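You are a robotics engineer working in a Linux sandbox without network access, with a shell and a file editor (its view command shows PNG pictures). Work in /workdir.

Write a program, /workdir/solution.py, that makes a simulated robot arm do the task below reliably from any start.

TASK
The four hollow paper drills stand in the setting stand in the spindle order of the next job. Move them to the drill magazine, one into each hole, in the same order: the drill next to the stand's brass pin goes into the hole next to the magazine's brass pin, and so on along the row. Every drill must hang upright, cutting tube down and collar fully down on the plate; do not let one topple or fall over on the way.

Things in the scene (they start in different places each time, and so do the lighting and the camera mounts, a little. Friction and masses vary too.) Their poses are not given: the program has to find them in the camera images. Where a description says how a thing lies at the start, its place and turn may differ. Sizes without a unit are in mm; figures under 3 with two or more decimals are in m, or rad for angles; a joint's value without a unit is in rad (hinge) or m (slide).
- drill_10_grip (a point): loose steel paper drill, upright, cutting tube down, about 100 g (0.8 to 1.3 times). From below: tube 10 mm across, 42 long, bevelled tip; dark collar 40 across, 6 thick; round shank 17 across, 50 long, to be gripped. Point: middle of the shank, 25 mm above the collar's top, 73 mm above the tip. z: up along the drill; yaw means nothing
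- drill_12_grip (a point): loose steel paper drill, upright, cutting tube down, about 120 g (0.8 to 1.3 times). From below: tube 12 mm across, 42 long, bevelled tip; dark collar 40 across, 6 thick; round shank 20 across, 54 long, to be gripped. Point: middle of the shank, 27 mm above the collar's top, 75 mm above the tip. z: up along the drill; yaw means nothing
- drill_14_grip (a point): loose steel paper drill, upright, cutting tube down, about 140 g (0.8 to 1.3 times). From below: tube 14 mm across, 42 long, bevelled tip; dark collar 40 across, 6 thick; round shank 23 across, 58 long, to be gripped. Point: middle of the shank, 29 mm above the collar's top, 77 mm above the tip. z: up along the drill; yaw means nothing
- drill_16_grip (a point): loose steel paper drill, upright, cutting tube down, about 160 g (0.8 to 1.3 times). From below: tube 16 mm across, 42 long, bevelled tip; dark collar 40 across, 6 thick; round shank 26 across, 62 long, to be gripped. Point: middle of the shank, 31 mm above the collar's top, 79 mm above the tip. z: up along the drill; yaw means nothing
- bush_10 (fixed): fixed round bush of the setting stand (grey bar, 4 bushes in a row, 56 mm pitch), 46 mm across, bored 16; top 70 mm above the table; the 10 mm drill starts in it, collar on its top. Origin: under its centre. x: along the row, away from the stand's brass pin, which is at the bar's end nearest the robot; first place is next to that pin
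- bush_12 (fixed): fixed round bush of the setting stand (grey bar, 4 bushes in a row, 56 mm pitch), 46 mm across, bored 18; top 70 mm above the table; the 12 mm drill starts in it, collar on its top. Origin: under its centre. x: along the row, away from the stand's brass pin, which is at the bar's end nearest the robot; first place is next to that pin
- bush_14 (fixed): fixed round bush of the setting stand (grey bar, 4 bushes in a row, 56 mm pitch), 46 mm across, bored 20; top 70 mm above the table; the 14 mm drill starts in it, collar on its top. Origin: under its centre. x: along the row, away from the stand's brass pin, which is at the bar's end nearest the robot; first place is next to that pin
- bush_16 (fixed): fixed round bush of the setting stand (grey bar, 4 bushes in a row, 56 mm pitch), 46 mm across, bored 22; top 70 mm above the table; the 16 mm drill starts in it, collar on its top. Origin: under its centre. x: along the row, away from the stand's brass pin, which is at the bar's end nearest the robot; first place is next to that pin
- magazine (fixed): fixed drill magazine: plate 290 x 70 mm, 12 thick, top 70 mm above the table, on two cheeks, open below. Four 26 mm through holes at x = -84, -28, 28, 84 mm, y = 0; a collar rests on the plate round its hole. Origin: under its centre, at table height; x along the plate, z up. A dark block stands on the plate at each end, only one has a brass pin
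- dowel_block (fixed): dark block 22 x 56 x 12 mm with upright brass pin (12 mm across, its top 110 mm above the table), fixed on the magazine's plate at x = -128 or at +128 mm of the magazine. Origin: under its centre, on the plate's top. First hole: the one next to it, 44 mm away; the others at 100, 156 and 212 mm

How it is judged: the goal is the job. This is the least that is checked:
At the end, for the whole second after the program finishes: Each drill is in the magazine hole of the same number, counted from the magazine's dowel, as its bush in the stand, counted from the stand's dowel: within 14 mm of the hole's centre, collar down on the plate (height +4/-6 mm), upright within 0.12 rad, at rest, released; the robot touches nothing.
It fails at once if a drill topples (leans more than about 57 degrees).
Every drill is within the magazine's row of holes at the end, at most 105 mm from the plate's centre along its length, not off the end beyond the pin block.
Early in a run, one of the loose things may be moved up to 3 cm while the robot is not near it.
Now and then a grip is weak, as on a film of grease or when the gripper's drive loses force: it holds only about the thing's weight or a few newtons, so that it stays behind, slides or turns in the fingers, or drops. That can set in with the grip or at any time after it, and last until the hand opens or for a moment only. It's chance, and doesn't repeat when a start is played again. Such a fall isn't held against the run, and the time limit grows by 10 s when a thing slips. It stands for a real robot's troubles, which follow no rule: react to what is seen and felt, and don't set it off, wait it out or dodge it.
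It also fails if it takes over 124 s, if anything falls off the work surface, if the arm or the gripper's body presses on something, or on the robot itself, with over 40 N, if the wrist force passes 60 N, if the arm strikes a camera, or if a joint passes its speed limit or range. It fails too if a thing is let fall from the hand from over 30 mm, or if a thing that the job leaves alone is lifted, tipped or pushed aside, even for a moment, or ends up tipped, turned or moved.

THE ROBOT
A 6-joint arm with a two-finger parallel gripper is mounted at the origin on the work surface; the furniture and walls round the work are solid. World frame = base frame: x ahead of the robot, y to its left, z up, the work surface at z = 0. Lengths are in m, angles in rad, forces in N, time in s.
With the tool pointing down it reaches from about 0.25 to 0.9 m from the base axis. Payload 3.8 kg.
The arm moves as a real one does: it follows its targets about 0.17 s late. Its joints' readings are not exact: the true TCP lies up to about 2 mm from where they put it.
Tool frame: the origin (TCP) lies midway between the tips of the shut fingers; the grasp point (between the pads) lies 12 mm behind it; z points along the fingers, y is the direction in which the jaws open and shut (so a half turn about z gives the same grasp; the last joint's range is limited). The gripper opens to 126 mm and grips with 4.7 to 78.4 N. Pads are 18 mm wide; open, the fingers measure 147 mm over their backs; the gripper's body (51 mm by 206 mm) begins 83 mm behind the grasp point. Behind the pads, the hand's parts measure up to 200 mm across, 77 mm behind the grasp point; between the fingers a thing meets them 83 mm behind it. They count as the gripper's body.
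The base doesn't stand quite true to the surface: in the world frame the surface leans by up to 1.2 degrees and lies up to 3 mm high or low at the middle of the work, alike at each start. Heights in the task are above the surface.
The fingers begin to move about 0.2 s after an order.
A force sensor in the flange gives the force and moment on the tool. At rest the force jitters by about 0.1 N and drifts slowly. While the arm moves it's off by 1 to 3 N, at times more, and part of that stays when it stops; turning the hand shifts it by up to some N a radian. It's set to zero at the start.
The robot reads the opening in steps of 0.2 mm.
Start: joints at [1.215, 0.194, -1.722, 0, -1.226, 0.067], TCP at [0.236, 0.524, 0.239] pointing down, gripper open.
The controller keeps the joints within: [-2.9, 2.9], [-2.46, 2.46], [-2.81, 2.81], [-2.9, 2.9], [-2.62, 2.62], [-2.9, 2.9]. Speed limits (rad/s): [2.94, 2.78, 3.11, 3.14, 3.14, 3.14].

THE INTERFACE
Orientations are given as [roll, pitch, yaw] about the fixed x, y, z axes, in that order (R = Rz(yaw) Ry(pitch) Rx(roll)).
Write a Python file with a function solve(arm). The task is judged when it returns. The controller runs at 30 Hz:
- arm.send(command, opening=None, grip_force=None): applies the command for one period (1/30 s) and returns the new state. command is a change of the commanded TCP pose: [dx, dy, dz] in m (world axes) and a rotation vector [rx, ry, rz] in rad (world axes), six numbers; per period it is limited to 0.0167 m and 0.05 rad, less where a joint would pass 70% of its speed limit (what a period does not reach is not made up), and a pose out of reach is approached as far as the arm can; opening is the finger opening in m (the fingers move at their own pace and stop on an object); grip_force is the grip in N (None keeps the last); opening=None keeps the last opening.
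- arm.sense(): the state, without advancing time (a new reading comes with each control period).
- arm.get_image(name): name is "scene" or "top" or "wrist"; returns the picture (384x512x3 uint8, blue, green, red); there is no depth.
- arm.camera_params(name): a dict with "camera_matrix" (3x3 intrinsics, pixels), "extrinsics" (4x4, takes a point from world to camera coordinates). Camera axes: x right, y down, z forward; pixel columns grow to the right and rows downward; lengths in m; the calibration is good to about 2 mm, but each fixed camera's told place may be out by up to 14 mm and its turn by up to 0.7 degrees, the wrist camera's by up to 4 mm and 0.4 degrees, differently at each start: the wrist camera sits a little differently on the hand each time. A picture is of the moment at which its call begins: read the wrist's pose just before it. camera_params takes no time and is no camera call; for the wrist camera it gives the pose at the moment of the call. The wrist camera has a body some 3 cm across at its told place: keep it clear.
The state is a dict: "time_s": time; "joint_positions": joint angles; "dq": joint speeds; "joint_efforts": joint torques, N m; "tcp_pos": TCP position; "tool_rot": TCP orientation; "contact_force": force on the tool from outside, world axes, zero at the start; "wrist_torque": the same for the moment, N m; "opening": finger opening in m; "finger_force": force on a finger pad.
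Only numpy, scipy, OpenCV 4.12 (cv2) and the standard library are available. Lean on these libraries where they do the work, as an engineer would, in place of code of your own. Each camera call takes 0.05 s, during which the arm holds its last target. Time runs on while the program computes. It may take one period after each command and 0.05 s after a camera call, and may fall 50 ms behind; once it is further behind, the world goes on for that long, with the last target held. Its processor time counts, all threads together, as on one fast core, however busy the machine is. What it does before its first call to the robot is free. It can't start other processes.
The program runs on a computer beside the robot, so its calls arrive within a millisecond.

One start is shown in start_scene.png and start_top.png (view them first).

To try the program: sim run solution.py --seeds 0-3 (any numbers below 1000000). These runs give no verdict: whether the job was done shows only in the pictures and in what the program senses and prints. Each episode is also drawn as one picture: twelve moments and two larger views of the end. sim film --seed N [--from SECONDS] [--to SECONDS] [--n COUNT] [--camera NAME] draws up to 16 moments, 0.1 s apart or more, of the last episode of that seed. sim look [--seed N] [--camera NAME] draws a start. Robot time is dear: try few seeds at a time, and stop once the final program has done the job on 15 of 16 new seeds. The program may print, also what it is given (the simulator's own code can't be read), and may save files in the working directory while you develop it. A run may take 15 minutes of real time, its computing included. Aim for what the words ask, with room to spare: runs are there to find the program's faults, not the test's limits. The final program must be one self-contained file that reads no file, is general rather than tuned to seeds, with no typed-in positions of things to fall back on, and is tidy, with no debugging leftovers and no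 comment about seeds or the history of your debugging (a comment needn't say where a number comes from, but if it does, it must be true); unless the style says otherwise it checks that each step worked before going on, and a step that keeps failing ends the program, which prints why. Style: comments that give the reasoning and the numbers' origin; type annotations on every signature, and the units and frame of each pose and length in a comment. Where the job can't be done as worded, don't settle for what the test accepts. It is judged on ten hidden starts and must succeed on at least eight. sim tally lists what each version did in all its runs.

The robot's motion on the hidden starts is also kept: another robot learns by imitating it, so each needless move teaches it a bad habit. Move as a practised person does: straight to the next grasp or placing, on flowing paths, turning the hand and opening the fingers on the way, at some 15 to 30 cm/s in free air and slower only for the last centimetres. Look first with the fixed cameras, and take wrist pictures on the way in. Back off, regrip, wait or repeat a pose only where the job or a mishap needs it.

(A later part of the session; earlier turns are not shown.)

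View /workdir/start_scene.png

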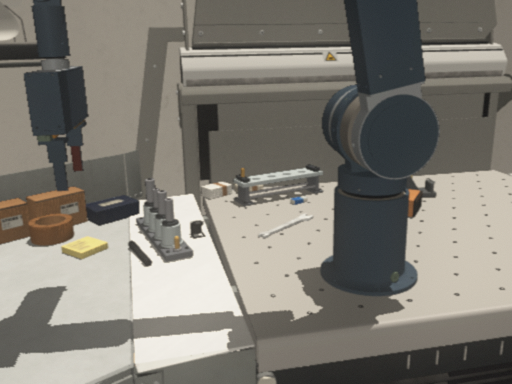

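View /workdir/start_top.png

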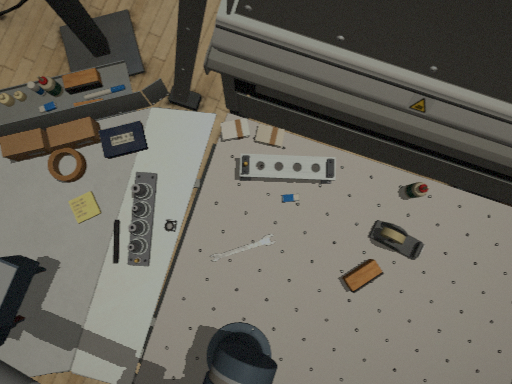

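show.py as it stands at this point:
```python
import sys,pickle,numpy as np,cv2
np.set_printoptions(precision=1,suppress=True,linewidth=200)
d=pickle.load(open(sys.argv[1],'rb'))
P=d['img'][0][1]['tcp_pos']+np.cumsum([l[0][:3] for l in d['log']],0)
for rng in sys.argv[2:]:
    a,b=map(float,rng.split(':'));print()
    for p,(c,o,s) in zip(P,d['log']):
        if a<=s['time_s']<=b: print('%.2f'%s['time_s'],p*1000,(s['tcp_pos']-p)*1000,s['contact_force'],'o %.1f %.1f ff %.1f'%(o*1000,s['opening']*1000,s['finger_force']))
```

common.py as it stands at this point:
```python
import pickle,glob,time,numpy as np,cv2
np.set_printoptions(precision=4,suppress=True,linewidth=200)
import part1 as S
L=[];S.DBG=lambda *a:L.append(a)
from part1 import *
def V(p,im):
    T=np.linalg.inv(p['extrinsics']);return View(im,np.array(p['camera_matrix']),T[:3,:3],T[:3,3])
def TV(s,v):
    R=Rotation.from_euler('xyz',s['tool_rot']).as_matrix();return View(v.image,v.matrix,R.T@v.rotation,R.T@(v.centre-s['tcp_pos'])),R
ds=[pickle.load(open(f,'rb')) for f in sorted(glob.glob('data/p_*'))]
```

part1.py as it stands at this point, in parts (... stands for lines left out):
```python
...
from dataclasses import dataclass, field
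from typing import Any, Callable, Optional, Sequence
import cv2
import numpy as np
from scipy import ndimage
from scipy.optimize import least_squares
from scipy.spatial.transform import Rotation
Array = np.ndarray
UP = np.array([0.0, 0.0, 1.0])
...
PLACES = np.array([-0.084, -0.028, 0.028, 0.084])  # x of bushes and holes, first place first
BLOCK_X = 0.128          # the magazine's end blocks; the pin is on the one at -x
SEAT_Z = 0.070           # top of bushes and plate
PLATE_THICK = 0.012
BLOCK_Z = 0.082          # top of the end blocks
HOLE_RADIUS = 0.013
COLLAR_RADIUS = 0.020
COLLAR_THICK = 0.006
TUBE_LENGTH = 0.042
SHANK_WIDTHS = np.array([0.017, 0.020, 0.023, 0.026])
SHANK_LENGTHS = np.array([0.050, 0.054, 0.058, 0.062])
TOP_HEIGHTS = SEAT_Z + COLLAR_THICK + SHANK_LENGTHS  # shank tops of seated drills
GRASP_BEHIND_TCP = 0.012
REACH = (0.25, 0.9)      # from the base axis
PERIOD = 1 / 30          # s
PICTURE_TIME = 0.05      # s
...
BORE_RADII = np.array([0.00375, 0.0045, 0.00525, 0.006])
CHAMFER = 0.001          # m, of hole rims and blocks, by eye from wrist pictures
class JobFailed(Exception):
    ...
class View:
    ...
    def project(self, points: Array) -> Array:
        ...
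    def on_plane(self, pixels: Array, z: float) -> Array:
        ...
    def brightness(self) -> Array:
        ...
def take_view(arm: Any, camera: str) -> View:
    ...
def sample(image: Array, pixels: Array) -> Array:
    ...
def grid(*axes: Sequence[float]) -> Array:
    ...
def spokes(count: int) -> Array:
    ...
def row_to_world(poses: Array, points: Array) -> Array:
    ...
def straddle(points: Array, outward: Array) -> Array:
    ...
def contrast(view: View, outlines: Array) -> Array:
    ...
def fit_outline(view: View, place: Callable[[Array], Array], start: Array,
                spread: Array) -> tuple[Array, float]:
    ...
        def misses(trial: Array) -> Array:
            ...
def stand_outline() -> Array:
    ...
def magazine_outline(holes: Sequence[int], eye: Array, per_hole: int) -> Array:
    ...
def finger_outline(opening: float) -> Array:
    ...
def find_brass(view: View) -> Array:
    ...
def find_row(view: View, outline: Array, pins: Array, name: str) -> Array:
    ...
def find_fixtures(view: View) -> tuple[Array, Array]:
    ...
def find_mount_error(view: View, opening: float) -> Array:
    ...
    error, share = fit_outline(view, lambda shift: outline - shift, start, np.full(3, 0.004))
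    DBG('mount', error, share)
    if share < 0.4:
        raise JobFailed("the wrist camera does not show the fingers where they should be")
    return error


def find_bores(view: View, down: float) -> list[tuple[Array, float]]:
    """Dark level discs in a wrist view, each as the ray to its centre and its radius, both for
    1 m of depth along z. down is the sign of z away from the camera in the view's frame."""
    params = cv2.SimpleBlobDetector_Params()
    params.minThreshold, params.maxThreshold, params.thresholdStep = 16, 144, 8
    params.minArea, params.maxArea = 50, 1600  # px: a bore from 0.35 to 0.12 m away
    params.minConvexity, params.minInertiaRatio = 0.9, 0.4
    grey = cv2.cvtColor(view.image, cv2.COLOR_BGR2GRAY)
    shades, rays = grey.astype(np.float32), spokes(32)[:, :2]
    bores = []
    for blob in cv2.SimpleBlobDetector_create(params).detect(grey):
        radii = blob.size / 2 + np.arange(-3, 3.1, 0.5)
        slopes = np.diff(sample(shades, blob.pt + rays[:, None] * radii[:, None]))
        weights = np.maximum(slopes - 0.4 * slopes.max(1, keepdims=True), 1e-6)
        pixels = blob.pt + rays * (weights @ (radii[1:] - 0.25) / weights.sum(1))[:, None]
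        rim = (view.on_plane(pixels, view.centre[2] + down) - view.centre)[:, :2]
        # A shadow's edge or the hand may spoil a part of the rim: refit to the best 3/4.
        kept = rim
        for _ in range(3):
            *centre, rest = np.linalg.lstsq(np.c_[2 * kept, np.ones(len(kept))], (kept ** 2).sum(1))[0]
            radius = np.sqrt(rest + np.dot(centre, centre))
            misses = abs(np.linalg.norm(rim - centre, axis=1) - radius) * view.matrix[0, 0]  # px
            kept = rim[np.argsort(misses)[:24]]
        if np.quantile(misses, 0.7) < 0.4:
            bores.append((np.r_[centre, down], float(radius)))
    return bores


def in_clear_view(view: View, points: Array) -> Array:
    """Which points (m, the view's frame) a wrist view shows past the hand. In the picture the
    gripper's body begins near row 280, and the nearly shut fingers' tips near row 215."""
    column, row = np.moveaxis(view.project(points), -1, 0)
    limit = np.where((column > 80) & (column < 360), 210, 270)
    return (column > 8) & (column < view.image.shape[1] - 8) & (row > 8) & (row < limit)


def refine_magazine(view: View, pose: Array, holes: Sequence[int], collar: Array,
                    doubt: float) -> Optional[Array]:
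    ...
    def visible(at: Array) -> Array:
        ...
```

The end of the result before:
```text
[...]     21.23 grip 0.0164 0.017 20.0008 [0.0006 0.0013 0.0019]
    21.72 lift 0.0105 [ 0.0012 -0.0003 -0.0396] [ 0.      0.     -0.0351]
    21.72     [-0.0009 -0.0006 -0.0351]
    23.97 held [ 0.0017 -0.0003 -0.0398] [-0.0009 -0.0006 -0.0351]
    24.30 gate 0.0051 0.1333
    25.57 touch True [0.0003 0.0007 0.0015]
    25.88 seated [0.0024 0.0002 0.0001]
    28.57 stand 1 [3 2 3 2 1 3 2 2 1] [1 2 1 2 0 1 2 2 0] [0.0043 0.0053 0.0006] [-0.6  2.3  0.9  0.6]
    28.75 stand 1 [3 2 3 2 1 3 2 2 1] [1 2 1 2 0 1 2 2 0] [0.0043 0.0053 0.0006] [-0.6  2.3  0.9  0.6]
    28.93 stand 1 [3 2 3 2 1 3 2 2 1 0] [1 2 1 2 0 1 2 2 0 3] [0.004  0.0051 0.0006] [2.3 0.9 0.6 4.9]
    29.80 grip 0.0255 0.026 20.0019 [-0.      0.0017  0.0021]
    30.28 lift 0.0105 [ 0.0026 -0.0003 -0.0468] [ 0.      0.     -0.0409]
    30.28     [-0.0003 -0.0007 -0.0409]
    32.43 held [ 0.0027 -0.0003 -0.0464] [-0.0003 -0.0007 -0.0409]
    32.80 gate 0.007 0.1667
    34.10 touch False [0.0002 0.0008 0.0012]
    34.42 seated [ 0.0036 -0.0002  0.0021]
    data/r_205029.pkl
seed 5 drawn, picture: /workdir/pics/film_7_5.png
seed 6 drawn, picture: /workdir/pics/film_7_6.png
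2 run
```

```bash
cd /workdir; python3 - <<'E'
import pickle,numpy as np,cv2
I=[]
for f,ts in (('708669',(3.83,5.45,9.77,19.62,22.72,17.55)),('205029',(10.97,28.52,30.23,34.37,21.67,23.92))):
    d=pickle.load(open(f'data/r_{f}.pkl','rb'))
    for t in ts:
        n,s,p,im=min(d['img'],key=lambda x:abs(x[1]['time_s']-t))
        I.append(cv2.putText(cv2.convertScaleAbs(cv2.resize(im[160:310,110:320],None,fx=3,fy=3,interpolation=cv2.INTER_CUBIC),alpha=1.5),str(t),(5,30),0,1,(0,255,0),2))
cv2.imwrite('m.png',np.vstack([np.hstack(I[i:i+3]) for i in range(0,12,3)]))
E
python3 show.py data/r_708669.pkl 3.4:4 5.6:6.7 7.0:8.2
```

View /workdir/m.png

```text

3.40 [533.2 184.9  88.8] [1.1 0.1 2. ] [ 6.1 -2.9 -0.9] o 0.0 22.6 ff 20.0
3.43 [533.2 184.9  89.3] [1.2 0.  1.5] [ 5.  -2.8 -0.7] o 0.0 22.6 ff 20.0
3.47 [533.2 184.9  89.9] [ 1.2 -0.   0.9] [ 5.1 -2.4  0.3] o 0.0 22.6 ff 20.0
3.50 [533.2 184.9  91.1] [ 1.1 -0.1 -0.3] [ 5.3 -2.6  0.5] o 0.0 22.6 ff 20.0
3.53 [533.2 184.9  92.5] [ 1.2 -0.  -1.7] [ 4.9 -2.4  0.6] o 0.0 22.6 ff 20.0
3.57 [533.2 184.9  94.3] [ 1.2 -0.1 -3.5] [ 5.  -2.4  0.4] o 0.0 22.6 ff 20.0
3.60 [533.2 184.9  96.4] [ 1.2 -0.1 -5.6] [ 4.7 -2.5  0.3] o 0.0 22.6 ff 20.0
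3.63 [533.2 184.9  99. ] [ 1.2 -0.1 -8.2] [ 4.9 -2.4  0.1] o 0.0 22.6 ff 20.0
3.67 [533.2 184.9 102.2] [  1.2  -0.1 -11.4] [ 6.2 -2.1 -0.6] o 0.0 22.6 ff 20.0
3.70 [533.2 184.9 106. ] [  0.4  -0.5 -15.1] [ 6.4 -2.2 -1.4] o 0.0 22.6 ff 20.0
3.73 [533.2 184.9 110.5] [ -1.1  -1.1 -19.1] [ 5.4 -2.5 -3.3] o 0.0 22.6 ff 20.0
3.77 [533.2 184.9 115.6] [ -2.4  -1.7 -23. ] [ 8.  -2.4 -3.5] o 0.0 22.6 ff 20.0
3.80 [533.2 184.9 121.5] [ -2.7  -1.8 -26.5] [10.8 -1.9 -4.2] o 0.0 22.6 ff 20.0
3.83 [533.2 184.9 133.3] [ -2.8  -1.9 -34.8] [10.8 -1.8 -4.8] o 0.0 22.6 ff 20.0
3.92 [533.2 184.8 145.5] [ -2.5  -1.2 -33.1] [ 8.2 -2.4 -3.3] o 0.0 22.6 ff 20.0
3.95 [533.2 184.  151.8] [ -1.9  -0.  -32.8] [ 5.6 -2.  -1.6] o 0.0 22.6 ff 20.0
3.98 [533.3 182.7 157.6] [ -1.8   1.6 -32.1] [ 6.6 -2.1 -1.1] o 0.0 22.6 ff 20.0

5.60 [ 546.1 -219.7  188.8] [-1.9 41.9 18.9] [ 5.9 -1.4 -0.8] o 0.0 22.6 ff 20.0
5.63 [ 546.6 -225.5  185. ] [-2.7 39.4 21. ] [ 4.  -1.9 -0.5] o 0.0 22.6 ff 20.0
5.67 [ 547.  -230.4  181. ] [-3.5 36.2 22.7] [ 3.7 -1.7 -1.1] o 0.0 22.6 ff 20.0
5.70 [ 547.3 -234.6  176.9] [-3.5 32.5 24.1] [ 5.2 -2.4 -0.6] o 0.0 22.6 ff 20.0
5.73 [ 547.6 -240.2  169.4] [-3.1 30.7 28.5] [ 5.2 -1.2  0.2] o 0.0 22.6 ff 12.7
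5.82 [ 548.  -244.   161.1] [-2.1 18.9 27. ] [ 4.7 -2.7  1.1] o 0.0 22.8 ff 10.0
5.85 [ 548.4 -245.4  156. ] [-2.  15.6 27.6] [ 5.5 -2.7  0.7] o 0.0 22.6 ff 20.0
5.88 [ 548.7 -246.2  150.5] [-2.  12.4 28.4] [ 4.4 -1.7  0.2] o 0.0 22.6 ff 20.0
5.92 [ 548.9 -246.3  144.6] [-1.8  9.2 29.4] [ 3.4 -1.8 -0.5] o 0.0 22.6 ff 20.0
5.95 [ 549.1 -246.4  138. ] [-1.   6.4 31.2] [ 4.  -1.6 -0. ] o 0.0 22.6 ff 20.0
5.98 [ 549.1 -246.4  138. ] [ 0.3  4.  26.3] [ 3.7 -1.8 -0.2] o 0.0 22.6 ff 20.0
6.02 [ 549.1 -246.4  138. ] [ 1.9  2.1 21.4] [ 4.8 -1.5 -1. ] o 0.0 22.6 ff 20.0
6.05 [ 549.3 -246.4  131.5] [ 2.6  1.  22.9] [ 6.8 -2.5 -1.7] o 0.0 22.6 ff 20.0
6.08 [ 549.3 -246.4  125.7] [ 2.5  0.5 24.2] [ 5.  -1.7 -1.6] o 0.0 22.6 ff 20.0
6.12 [ 549.4 -246.4  120.5] [ 2.3  0.3 25.1] [ 4.6 -1.3 -1.7] o 0.0 22.6 ff 20.0
6.15 [ 549.4 -246.4  116. ] [ 2.2  0.2 25.3] [ 4.4 -1.4 -0.3] o 0.0 22.6 ff 20.0
6.18 [ 549.5 -246.4  112. ] [ 2.2  0.2 24.8] [ 4.4 -2.2 -0.5] o 0.0 22.6 ff 20.0
6.22 [ 549.5 -246.4  108.5] [ 2.   0.3 23.5] [ 4.5 -1.7 -0.6] o 0.0 22.6 ff 20.0
6.25 [ 549.5 -246.4  105.4] [ 1.7  0.4 21.7] [ 4.6 -1.1 -1.5] o 0.0 22.6 ff 20.0
6.28 [ 549.5 -246.4  102.8] [ 1.2  0.5 19.5] [ 4.  -1.4 -1.1] o 0.0 22.6 ff 20.0
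6.32 [ 549.5 -246.4  100.4] [ 0.7  0.6 17.3] [ 3.7 -0.8 -1.4] o 0.0 22.6 ff 20.0
6.35 [ 549.5 -246.4   98.4] [ 0.4  0.7 15.2] [ 5.1 -1.7 -1.6] o 0.0 22.6 ff 20.0
6.38 [ 549.5 -246.4   96.6] [ 0.   0.8 13.2] [ 4.6 -0.9 -1.6] o 0.0 22.6 ff 20.0
6.42 [ 549.5 -246.4   95.1] [-0.2  0.7 11.4] [ 4.4 -0.3 -1.4] o 0.0 22.6 ff 20.0
6.45 [ 549.5 -246.4   94.3] [-0.2  0.6  9.5] [ 4.8 -1.  -1.7] o 0.0 22.6 ff 20.0
6.48 [ 549.5 -246.4   93.7] [-0.2  0.5  7.7] [ 5.7 -1.6 -1.3] o 0.0 22.6 ff 20.0
6.52 [ 549.5 -246.4   93.4] [-0.1  0.4  6.1] [ 5.3 -1.1 -1.2] o 0.0 22.6 ff 20.0
6.55 [ 549.5 -246.4   93.1] [-0.1  0.4  4.9] [ 4.4 -1.6 -1.2] o 0.0 22.6 ff 20.0
6.58 [ 549.5 -246.4   92.7] [-0.   0.3  4.1] [ 4.5 -1.8 -1.1] o 0.0 22.6 ff 20.0
6.62 [ 549.5 -246.4   92.4] [-0.   0.2  3.6] [ 4.6 -1.6 -1.9] o 0.0 22.6 ff 20.0
6.65 [ 549.5 -246.4   92.1] [0.1 0.1 3.4] [ 5.3 -2.  -1.2] o 0.0 22.6 ff 20.0
6.68 [ 549.5 -246.4   91.7] [0.3 0.3 3.2] [ 5.1 -1.8 -0.9] o 0.0 22.6 ff 20.0

7.02 [ 549.5 -246.4   88.7] [0.5 0.6 2.7] [ 4.5 -1.4 -1.5] o 0.0 22.6 ff 20.0
7.05 [ 549.5 -246.4   88.5] [0.4 0.6 2.4] [ 4.4 -1.6 -1.3] o 0.0 22.6 ff 20.0
7.08 [ 549.5 -246.4   88.4] [0.4 0.6 2.3] [ 4.3 -1.6 -1.4] o 0.0 22.6 ff 20.0
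7.12 [ 549.5 -246.4   88.2] [0.4 0.6 2.2] [ 3.4 -2.5  4.5] o 0.0 22.6 ff 20.0
7.15 [ 549.5 -246.4   90.5] [ 0.4  0.5 -0.1] [ 2.7 -2.8  9.3] o 0.0 22.6 ff 20.0
7.18 [ 549.5 -246.4   90.5] [ 0.4  0.5 -0.1] [ 2.6 -2.3  9.6] o 35.0 22.6 ff 20.0
7.22 [ 549.5 -246.4   90.5] [ 0.4  0.5 -0.1] [ 2.8 -2.4  9.4] o 35.0 22.6 ff 20.0
7.25 [ 549.5 -246.4   90.5] [ 0.4  0.5 -0.1] [ 2.9 -2.2  9.7] o 35.0 22.6 ff 20.0
7.28 [ 549.5 -246.4   90.5] [ 0.4  0.5 -0.1] [ 2.8 -2.3  9.3] o 35.0 22.6 ff 20.0
7.32 [ 549.5 -246.4   90.5] [ 0.4  0.5 -0.1] [ 2.9 -1.9  9.6] o 35.0 22.6 ff 20.0
7.35 [ 549.5 -246.4   90.5] [ 0.4  0.5 -0.1] [ 3.  -1.9  9.4] o 35.0 22.6 ff 20.0
7.38 [ 549.5 -246.4   90.5] [ 0.2  0.6 -0.3] [ 4.7 -1.9 -0.9] o 35.0 25.1 ff 0.0
7.42 [ 549.5 -246.4   90.5] [ 0.3  0.6 -0.2] [ 4.8 -1.9  0.5] o 35.0 29.6 ff 0.0
7.50 [ 549.5 -246.4   91. ] [ 0.3  0.6 -0.7] [ 5.1 -1.8  0.4] o 35.0 34.0 ff 0.0
7.53 [ 549.5 -246.4   91.5] [ 0.2  0.6 -1.4] [ 4.5 -1.4 -0.4] o 35.0 34.4 ff 0.0
7.57 [ 549.5 -246.4   92.7] [ 0.3  0.6 -2.5] [ 4.7 -1.8  0.2] o 35.0 34.9 ff 0.0
7.60 [ 549.5 -246.4   94.1] [ 0.2  0.6 -4. ] [ 4.5 -1.6 -0.6] o 35.0 34.9 ff 0.0
7.63 [ 549.5 -246.4   95.9] [ 0.3  0.6 -5.6] [ 4.7 -1.6  0.1] o 35.0 34.9 ff 0.0
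7.67 [ 549.5 -246.4   98. ] [ 0.3  0.6 -7.8] [ 4.3 -1.4 -0.3] o 35.0 34.9 ff 0.0
7.70 [ 549.5 -246.4  100.6] [  0.1   0.7 -10.4] [ 5.4 -2.3 -0.3] o 35.0 34.9 ff 0.0
7.73 [ 549.5 -246.4  103.8] [ -0.9   1.  -13.4] [ 4.6 -1.3 -1.1] o 35.0 34.9 ff 0.0
7.77 [ 549.5 -246.4  107.6] [ -2.    1.4 -16.5] [ 5.3 -1.3 -0.4] o 35.0 34.9 ff 0.0
7.80 [ 549.5 -246.4  112.1] [ -2.9   1.8 -19.6] [ 4.4 -1.3 -0.7] o 35.0 35.1 ff 0.0
7.83 [ 549.5 -246.4  117.2] [ -3.8   2.1 -22.8] [ 4.3 -1.3 -2. ] o 35.0 35.1 ff 0.0
7.87 [ 549.5 -246.4  123. ] [ -4.2   2.2 -25.6] [ 4.3 -1.7 -1.8] o 35.0 35.1 ff 0.0
7.90 [ 549.5 -246.4  129.5] [ -4.1   2.2 -28.1] [ 4.7 -1.1 -1. ] o 35.0 35.1 ff 0.0
7.93 [ 549.5 -246.4  136.4] [ -3.6   2.  -30.1] [ 5.  -1.3 -1.6] o 35.0 35.1 ff 0.0
7.97 [ 549.5 -246.4  142.6] [ -2.9   1.8 -30.6] [ 5.7 -0.7 -1.1] o 35.0 35.1 ff 0.0
8.00 [ 549.5 -246.4  148.2] [ -2.2   1.5 -30. ] [ 5.4 -1.1 -1.8] o 35.0 35.1 ff 0.0
8.03 [ 549.5 -246.4  153.1] [ -1.4   1.2 -28.2] [ 4.9 -0.8 -0.5] o 35.0 35.1 ff 0.0
8.07 [ 549.5 -246.3  157.3] [ -0.6   0.8 -25.6] [ 5.3 -1.4  0.4] o 35.0 35.1 ff 0.0
8.10 [ 549.5 -245.6  161.3] [ -0.1  -0.1 -23.1] [ 4.5 -0.9 -0.2] o 35.0 35.1 ff 0.0
8.13 [ 549.7 -244.3  164.9] [  0.3  -1.6 -20.7] [ 5.  -1.1  0.3] o 35.0 35.1 ff 0.0
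8.17 [ 549.8 -242.4  168.4] [  0.3  -3.6 -18.6] [ 4.1 -2.   0.7] o 35.0 35.1 ff 0.0
8.20 [ 550.1 -239.7  171.8] [  0.2  -6.4 -16.9] [ 4.4 -1.4 -0.3] o 35.0 35.1 ff 0.0
```

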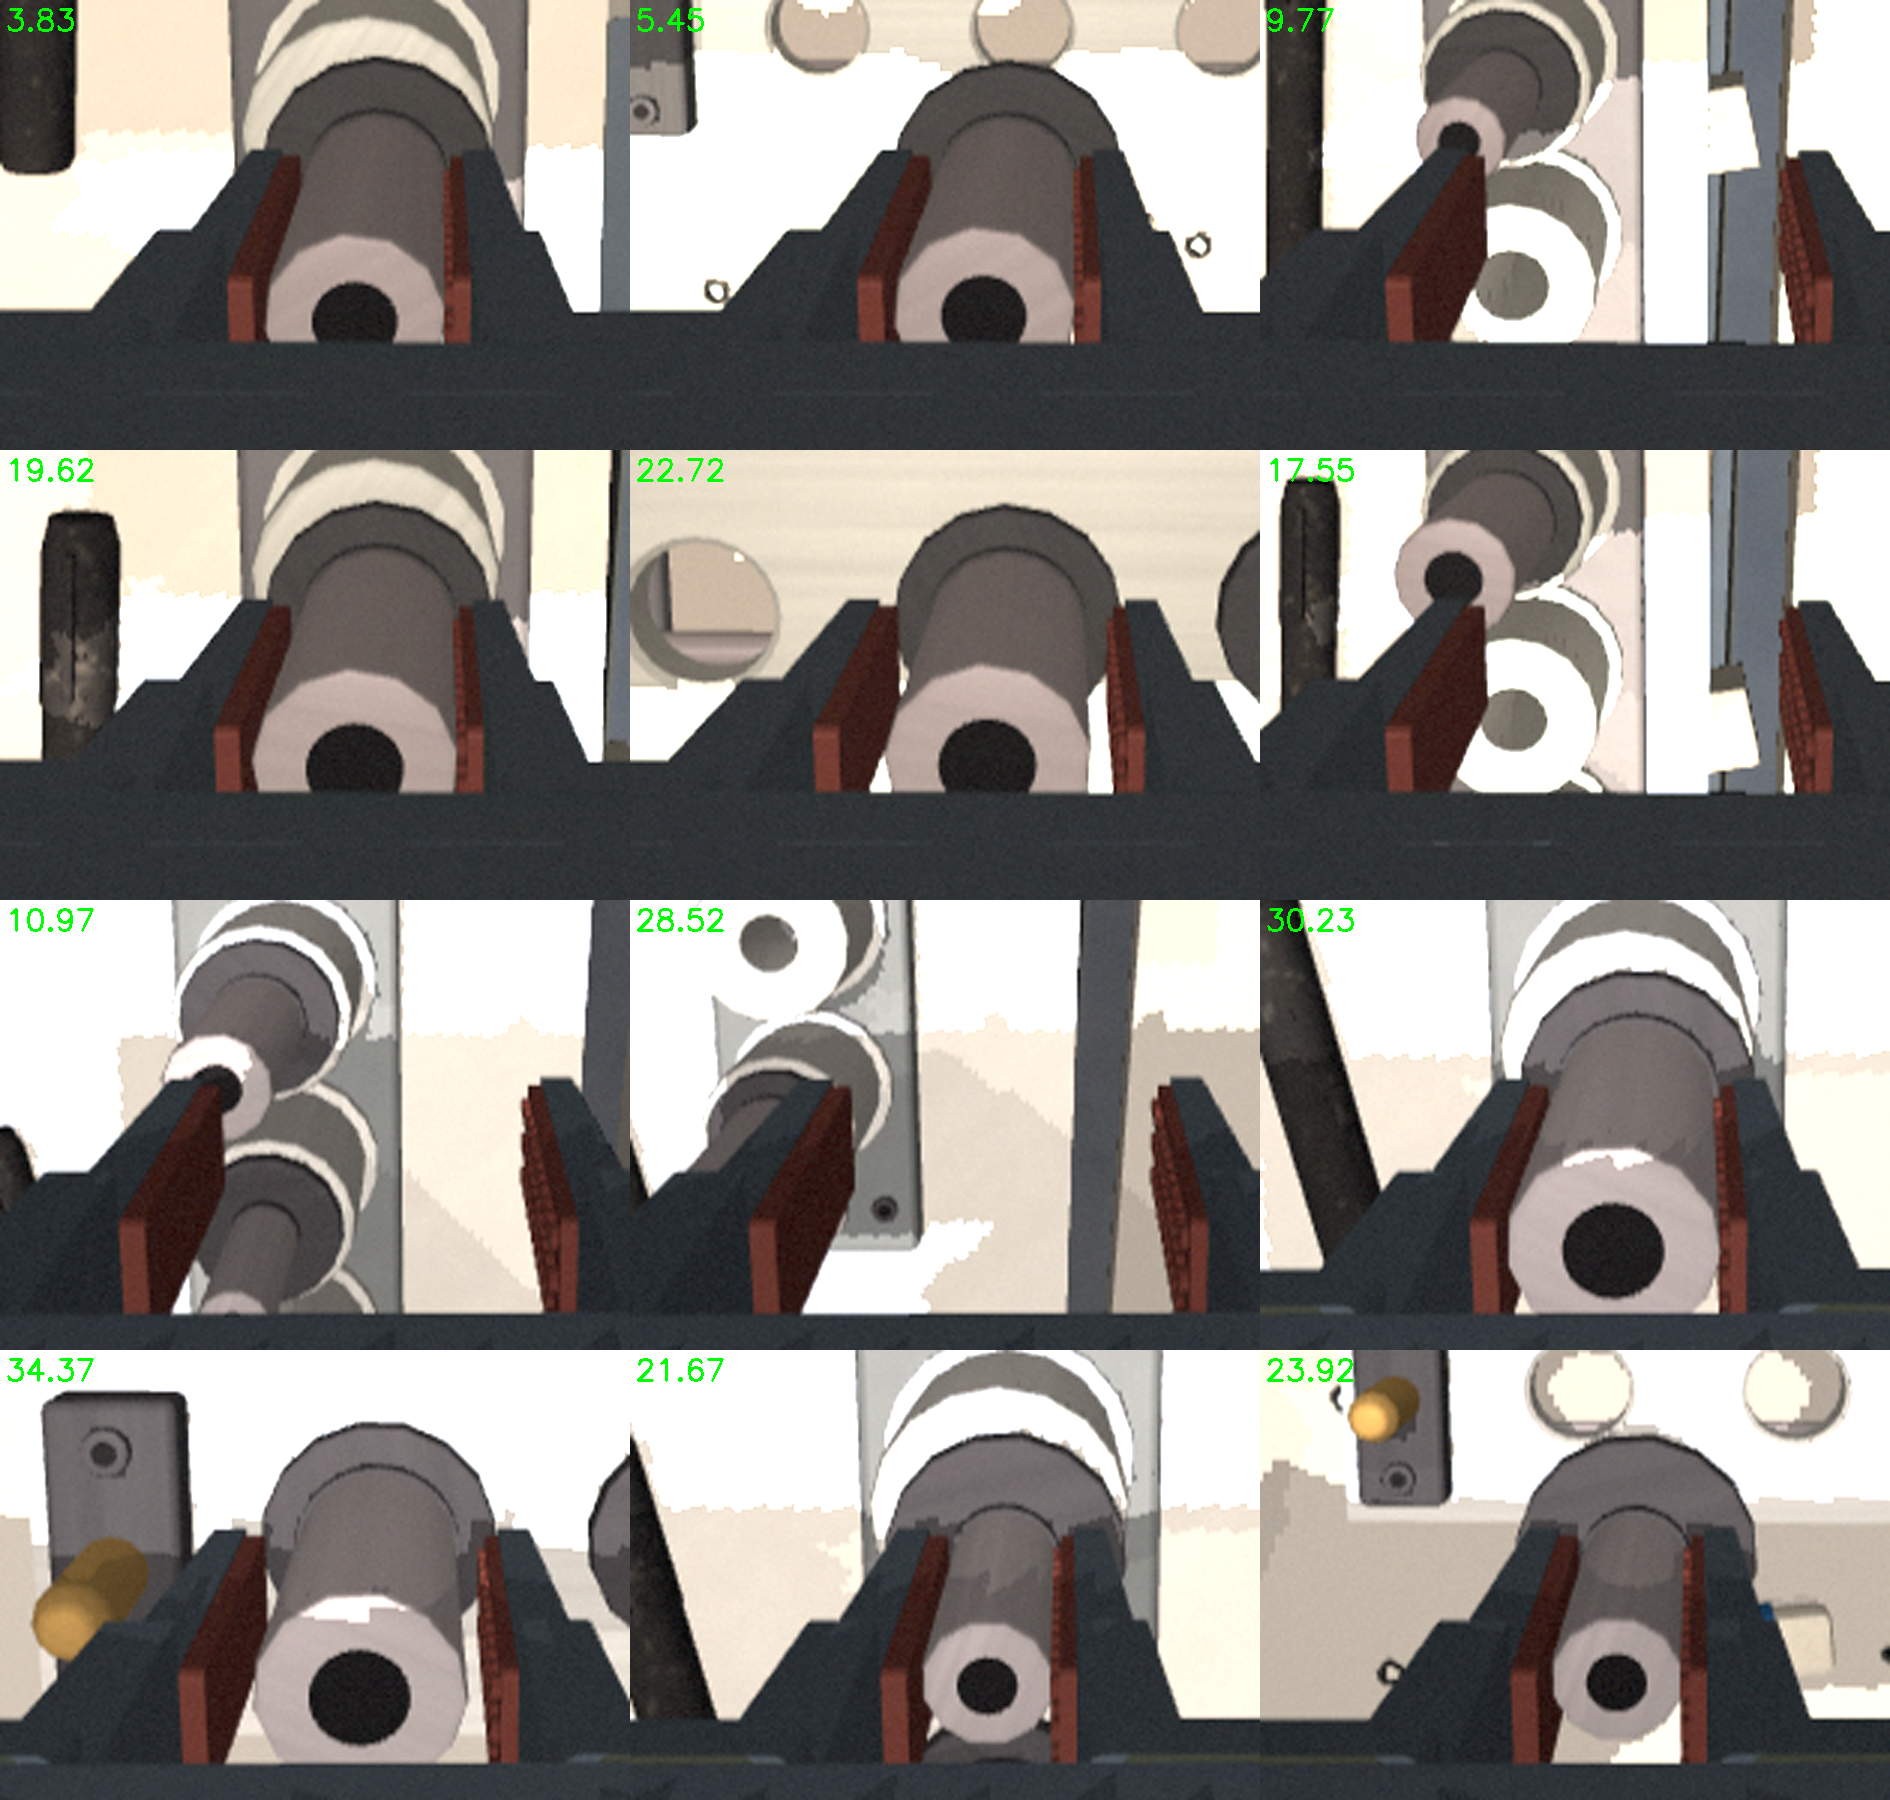

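```bash
cd /workdir; cp part1.py old1.py; python3 - <<'E'
s=open('part1.py').read()
a=s.index('def find_bores');b=s.index('def in_clear_view')
s=s[:a]+'''def fit_circle(points: Array) -> tuple[Array, Array]:
    """Centre and radius of the circle through 2-D points, or through each of several sets."""
    terms = np.concatenate([2 * points, np.ones_like(points[..., :1])], -1)
    solution = (np.linalg.pinv(terms) @ (points ** 2).sum(-1, keepdims=True))[..., 0]
    return solution[..., :2], np.sqrt(abs(solution[..., 2] + (solution[..., :2] ** 2).sum(-1)))


def find_bores(view: View, down: float) -> list[tuple[Array, float]]:
    """Dark level discs in a wrist view, each as the ray to its centre and its radius, both for
    1 m of depth along z. down is the sign of z away from the camera in the view's frame. The
    hand, which is as dark, may hide up to half of a disc."""
    grey = cv2.cvtColor(view.image, cv2.COLOR_BGR2GRAY)
    toned = cv2.GaussianBlur(cv2.LUT(grey, np.uint8(16 * np.sqrt(np.arange(256)))), (0, 0), 0.8)
    circles = cv2.HoughCircles(toned, cv2.HOUGH_GRADIENT_ALT, 1, 3, param1=120, param2=0.4,
                               minRadius=4, maxRadius=21)  # px: a bore from 0.35 to 0.12 m away
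    shades, rays = grey.astype(np.float32), spokes(48)[:, :2]
    triples = (np.arange(48)[:, None] + [0, 9, 18]) % 48
    bores = []
    for *middle, rough in [] if circles is None else circles[0]:
        radii = rough + np.arange(-3.5, 3.6, 0.5)
        profiles = sample(shades, middle + rays[:, None] * radii[:, None])
        clear = profiles[:, -1] > 1.3 * profiles[:, 0] + 5
        if clear.mean() < 0.45:
            continue
        slopes = np.diff(profiles)
        weights = np.maximum(slopes - 0.4 * slopes.max(1, keepdims=True), 1e-6)
        pixels = middle + rays * (weights @ (radii[1:] - 0.25) / weights.sum(1))[:, None]
        rim = (view.on_plane(pixels, view.centre[2] + down) - view.centre)[:, :2]
        # Of the circles through three rim points, take the one that most others lie on.
        centres, sizes = fit_circle(rim[triples])
        misses = abs(np.linalg.norm(rim - centres[:, None], axis=2) - sizes[:, None])
        fitting = max(clear & (misses * view.matrix[0, 0] < 0.5), key=np.sum)
        if fitting.mean() >= 0.45:
            centre, radius = fit_circle(rim[fitting])
            bores.append((np.r_[centre, down], float(radius)))
    return bores


'''+s[b:]
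open('part1.py','w').write(s)
E
cat > t3.py <<'E'
from common import *
import old1
I=[];T=[]
for f in sorted(glob.glob('data/r_*')):
    d=pickle.load(open(f,'rb'));print(f)
    for n,s,p,im in d['img'][2:]:
        v=V(p,im);t=time.time();b=find_bores(v,-1);T.append(time.time()-t);o=old1.find_bores(v,-1)
        miss=[(v.project((v.centre+r)[None])[0].round(),round(q*403,1)) for r,q in o if not any(np.linalg.norm(r-r2)<.002 and abs(q-q2)<.0006 for r2,q2 in b) and q>.011]
        if miss: print(round(s['time_s'],2),len(b),miss)
        im=im.copy()
        for r,q in b: cv2.polylines(im,[np.int32(v.project(v.centre+r+q*spokes(24))*16)],True,(0,255,0),1,cv2.LINE_AA,4)
        if '7086' in f: I.append(im[:310])
print(np.mean(T),np.max(T))
cv2.imwrite('m.png',np.vstack([np.hstack(I[i:i+4]) for i in range(0,20,4)]))
E
python3 t3.py
```

View /workdir/m.png

```text
data/r_205029.pkl
1.95 0 [(array([306., 150.]), 7.7), (array([262., 288.]), 4.8), (array([310.,  65.]), 6.4), (array([321.,  24.]), 4.8), (array([273.,  22.]), 4.7)]
2.13 0 [(array([265., 282.]), 5.6), (array([266., 209.]), 8.0), (array([266., 125.]), 6.7), (array([288.,  67.]), 4.9), (array([239.,  67.]), 4.9)]
2.32 0 [(array([246., 264.]), 8.9), (array([245., 176.]), 7.4), (array([274., 101.]), 5.2), (array([222., 101.]), 5.3)]
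3.67 2 [(array([270., 123.]), 7.2), (array([200., 123.]), 7.2)]
6.13 6 [(array([ 74., 180.]), 17.5)]
7.88 2 [(array([327., 276.]), 4.5)]
10.97 1 [(array([228.,  64.]), 5.3), (array([175.,  64.]), 5.4)]
11.42 1 [(array([235., 214.]), 10.1), (array([269.,  43.]), 5.6), (array([211.,  44.]), 5.8)]
13.07 3 [(array([270.,  28.]), 7.2), (array([198.,  28.]), 7.1)]
15.38 3 [(array([390., 189.]), 7.1)]
20.15 2 [(array([190., 223.]), 6.3)]
21.67 0 [(array([229., 272.]), 11.0), (array([231., 106.]), 20.2)]
23.92 3 [(array([473., 190.]), 7.3), (array([387., 190.]), 8.7)]
25.83 3 [(array([230., 271.]), 10.9), (array([ 18., 198.]), 4.6)]
28.52 3 [(array([194., 262.]), 4.5)]
28.7 2 [(array([230., 239.]), 4.7)]
28.88 2 [(array([227., 219.]), 10.1), (array([261., 229.]), 4.9)]
32.38 3 [(array([478., 182.]), 8.4), (array([386., 178.]), 5.8)]
34.37 2 [(array([376., 264.]), 10.5)]
data/r_374258.pkl
1.75 1 [(array([335.,  26.]), 6.5), (array([328.,  99.]), 4.5), (array([282.,  93.]), 4.6)]
1.93 1 [(array([286.,  84.]), 6.4), (array([300., 137.]), 4.6), (array([254., 136.]), 4.6)]
2.12 0 [(array([282., 183.]), 4.8), (array([257., 149.]), 7.0), (array([257.,  59.]), 5.7), (array([234., 183.]), 4.8)]
2.27 0 [(array([242., 194.]), 8.1), (array([273., 216.]), 5.4), (array([241.,  94.]), 6.6), (array([222., 216.]), 5.5)]
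5.12 6 [(array([389., 165.]), 16.5)]
5.33 4 [(array([181., 165.]), 17.8)]
5.52 5 [(array([ 39., 177.]), 17.8), (array([114., 176.]), 18.8)]
7.47 3 [(array([241., 207.]), 8.5)]
9.32 2 [(array([208., 215.]), 6.3), (array([203., 122.]), 9.4)]
10.1 2 [(array([227., 259.]), 10.2)]
10.55 2 [(array([227., 261.]), 10.3)]
12.03 2 [(array([227., 259.]), 10.3), (array([492., 202.]), 7.0)]
12.22 3 [(array([227., 259.]), 10.3), (array([421., 198.]), 7.0)]
12.4 3 [(array([227., 259.]), 10.2), (array([362., 203.]), 7.8), (array([117., 183.]), 18.8)]
14.42 2 [(array([240., 208.]), 7.1), (array([344., 208.]), 8.6), (array([ 82., 188.]), 20.0)]
16.03 2 [(array([208., 214.]), 9.3), (array([248.,  56.]), 5.3), (array([194.,  56.]), 5.2)]
16.75 3 [(array([204.,  33.]), 7.2), (array([277.,  33.]), 6.7)]
17.2 2 [(array([200.,  31.]), 6.6), (array([268.,  31.]), 6.3)]
18.42 3 [(array([486., 223.]), 5.7)]
18.6 4 [(array([504., 215.]), 7.0), (array([418., 214.]), 5.8), (array([322., 194.]), 17.6)]
18.78 4 [(array([358., 209.]), 6.1), (array([448., 210.]), 7.5)]
20.67 0 [(array([237., 213.]), 10.5), (array([341., 208.]), 7.3), (array([448., 209.]), 8.8)]
22.08 2 [(array([249., 123.]), 5.4), (array([197., 123.]), 5.3)]
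22.77 2 [(array([206., 126.]), 7.1), (array([275., 126.]), 7.0)]
23.22 3 [(array([202., 116.]), 6.6), (array([266., 116.]), 6.6)]
24.23 2 [(array([476., 250.]), 8.2), (array([295., 179.]), 4.6), (array([56., 27.]), 4.9), (array([7., 6.]), 5.0)]
24.42 2 [(array([488., 228.]), 5.7), (array([412., 232.]), 8.4)]
24.6 1 [(array([360., 216.]), 8.9), (array([444., 212.]), 6.2)]
27.12 1 [(array([424., 202.]), 6.6), (array([334., 205.]), 9.5)]
data/r_708669.pkl
2.08 0 [(array([315.,  52.]), 7.5), (array([318., 115.]), 4.9), (array([272., 114.]), 4.8)]
2.27 1 [(array([292., 159.]), 4.5), (array([246., 159.]), 4.6), (array([276.,  28.]), 6.4), (array([275., 116.]), 7.7)]
2.48 0 [(array([247., 175.]), 8.6), (array([463.,  34.]), 4.7), (array([480., 101.]), 4.8), (array([247.,  81.]), 7.1), (array([275., 200.]), 5.2), (array([226., 200.]), 5.0)]
5.73 2 [(array([289., 169.]), 17.9)]
9.77 4 [(array([404., 125.]), 4.7), (array([170.,  21.]), 5.9)]
10.22 3 [(array([234., 207.]), 8.3), (array([464., 117.]), 5.3), (array([482., 183.]), 5.2)]
13.52 4 [(array([389., 203.]), 8.4)]
17.55 2 [(array([419., 239.]), 4.8), (array([175., 110.]), 5.9), (array([172.,  54.]), 5.2), (array([223.,  54.]), 5.2)]
17.97 2 [(array([474., 243.]), 5.3), (array([456., 181.]), 5.3), (array([233., 103.]), 6.6), (array([211.,  41.]), 5.8), (array([268.,  42.]), 5.8)]
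19.62 4 [(array([501., 197.]), 6.8), (array([201.,  22.]), 7.1), (array([273.,  23.]), 7.0)]
21.03 2 [(array([465., 217.]), 8.4), (array([378., 211.]), 7.0)]
25.77 1 [(array([182., 185.]), 5.9), (array([399., 230.]), 4.8), (array([227., 111.]), 5.2), (array([177., 111.]), 5.2)]
27.32 0 [(array([229., 260.]), 10.4), (array([203., 116.]), 7.2), (array([272., 117.]), 7.3)]
28.6 1 [(array([229., 259.]), 10.4), (array([457., 226.]), 7.3), (array([373., 231.]), 10.1)]
30.15 3 [(array([230., 259.]), 10.4)]
0.017741410355818898 0.027782678604125977
```

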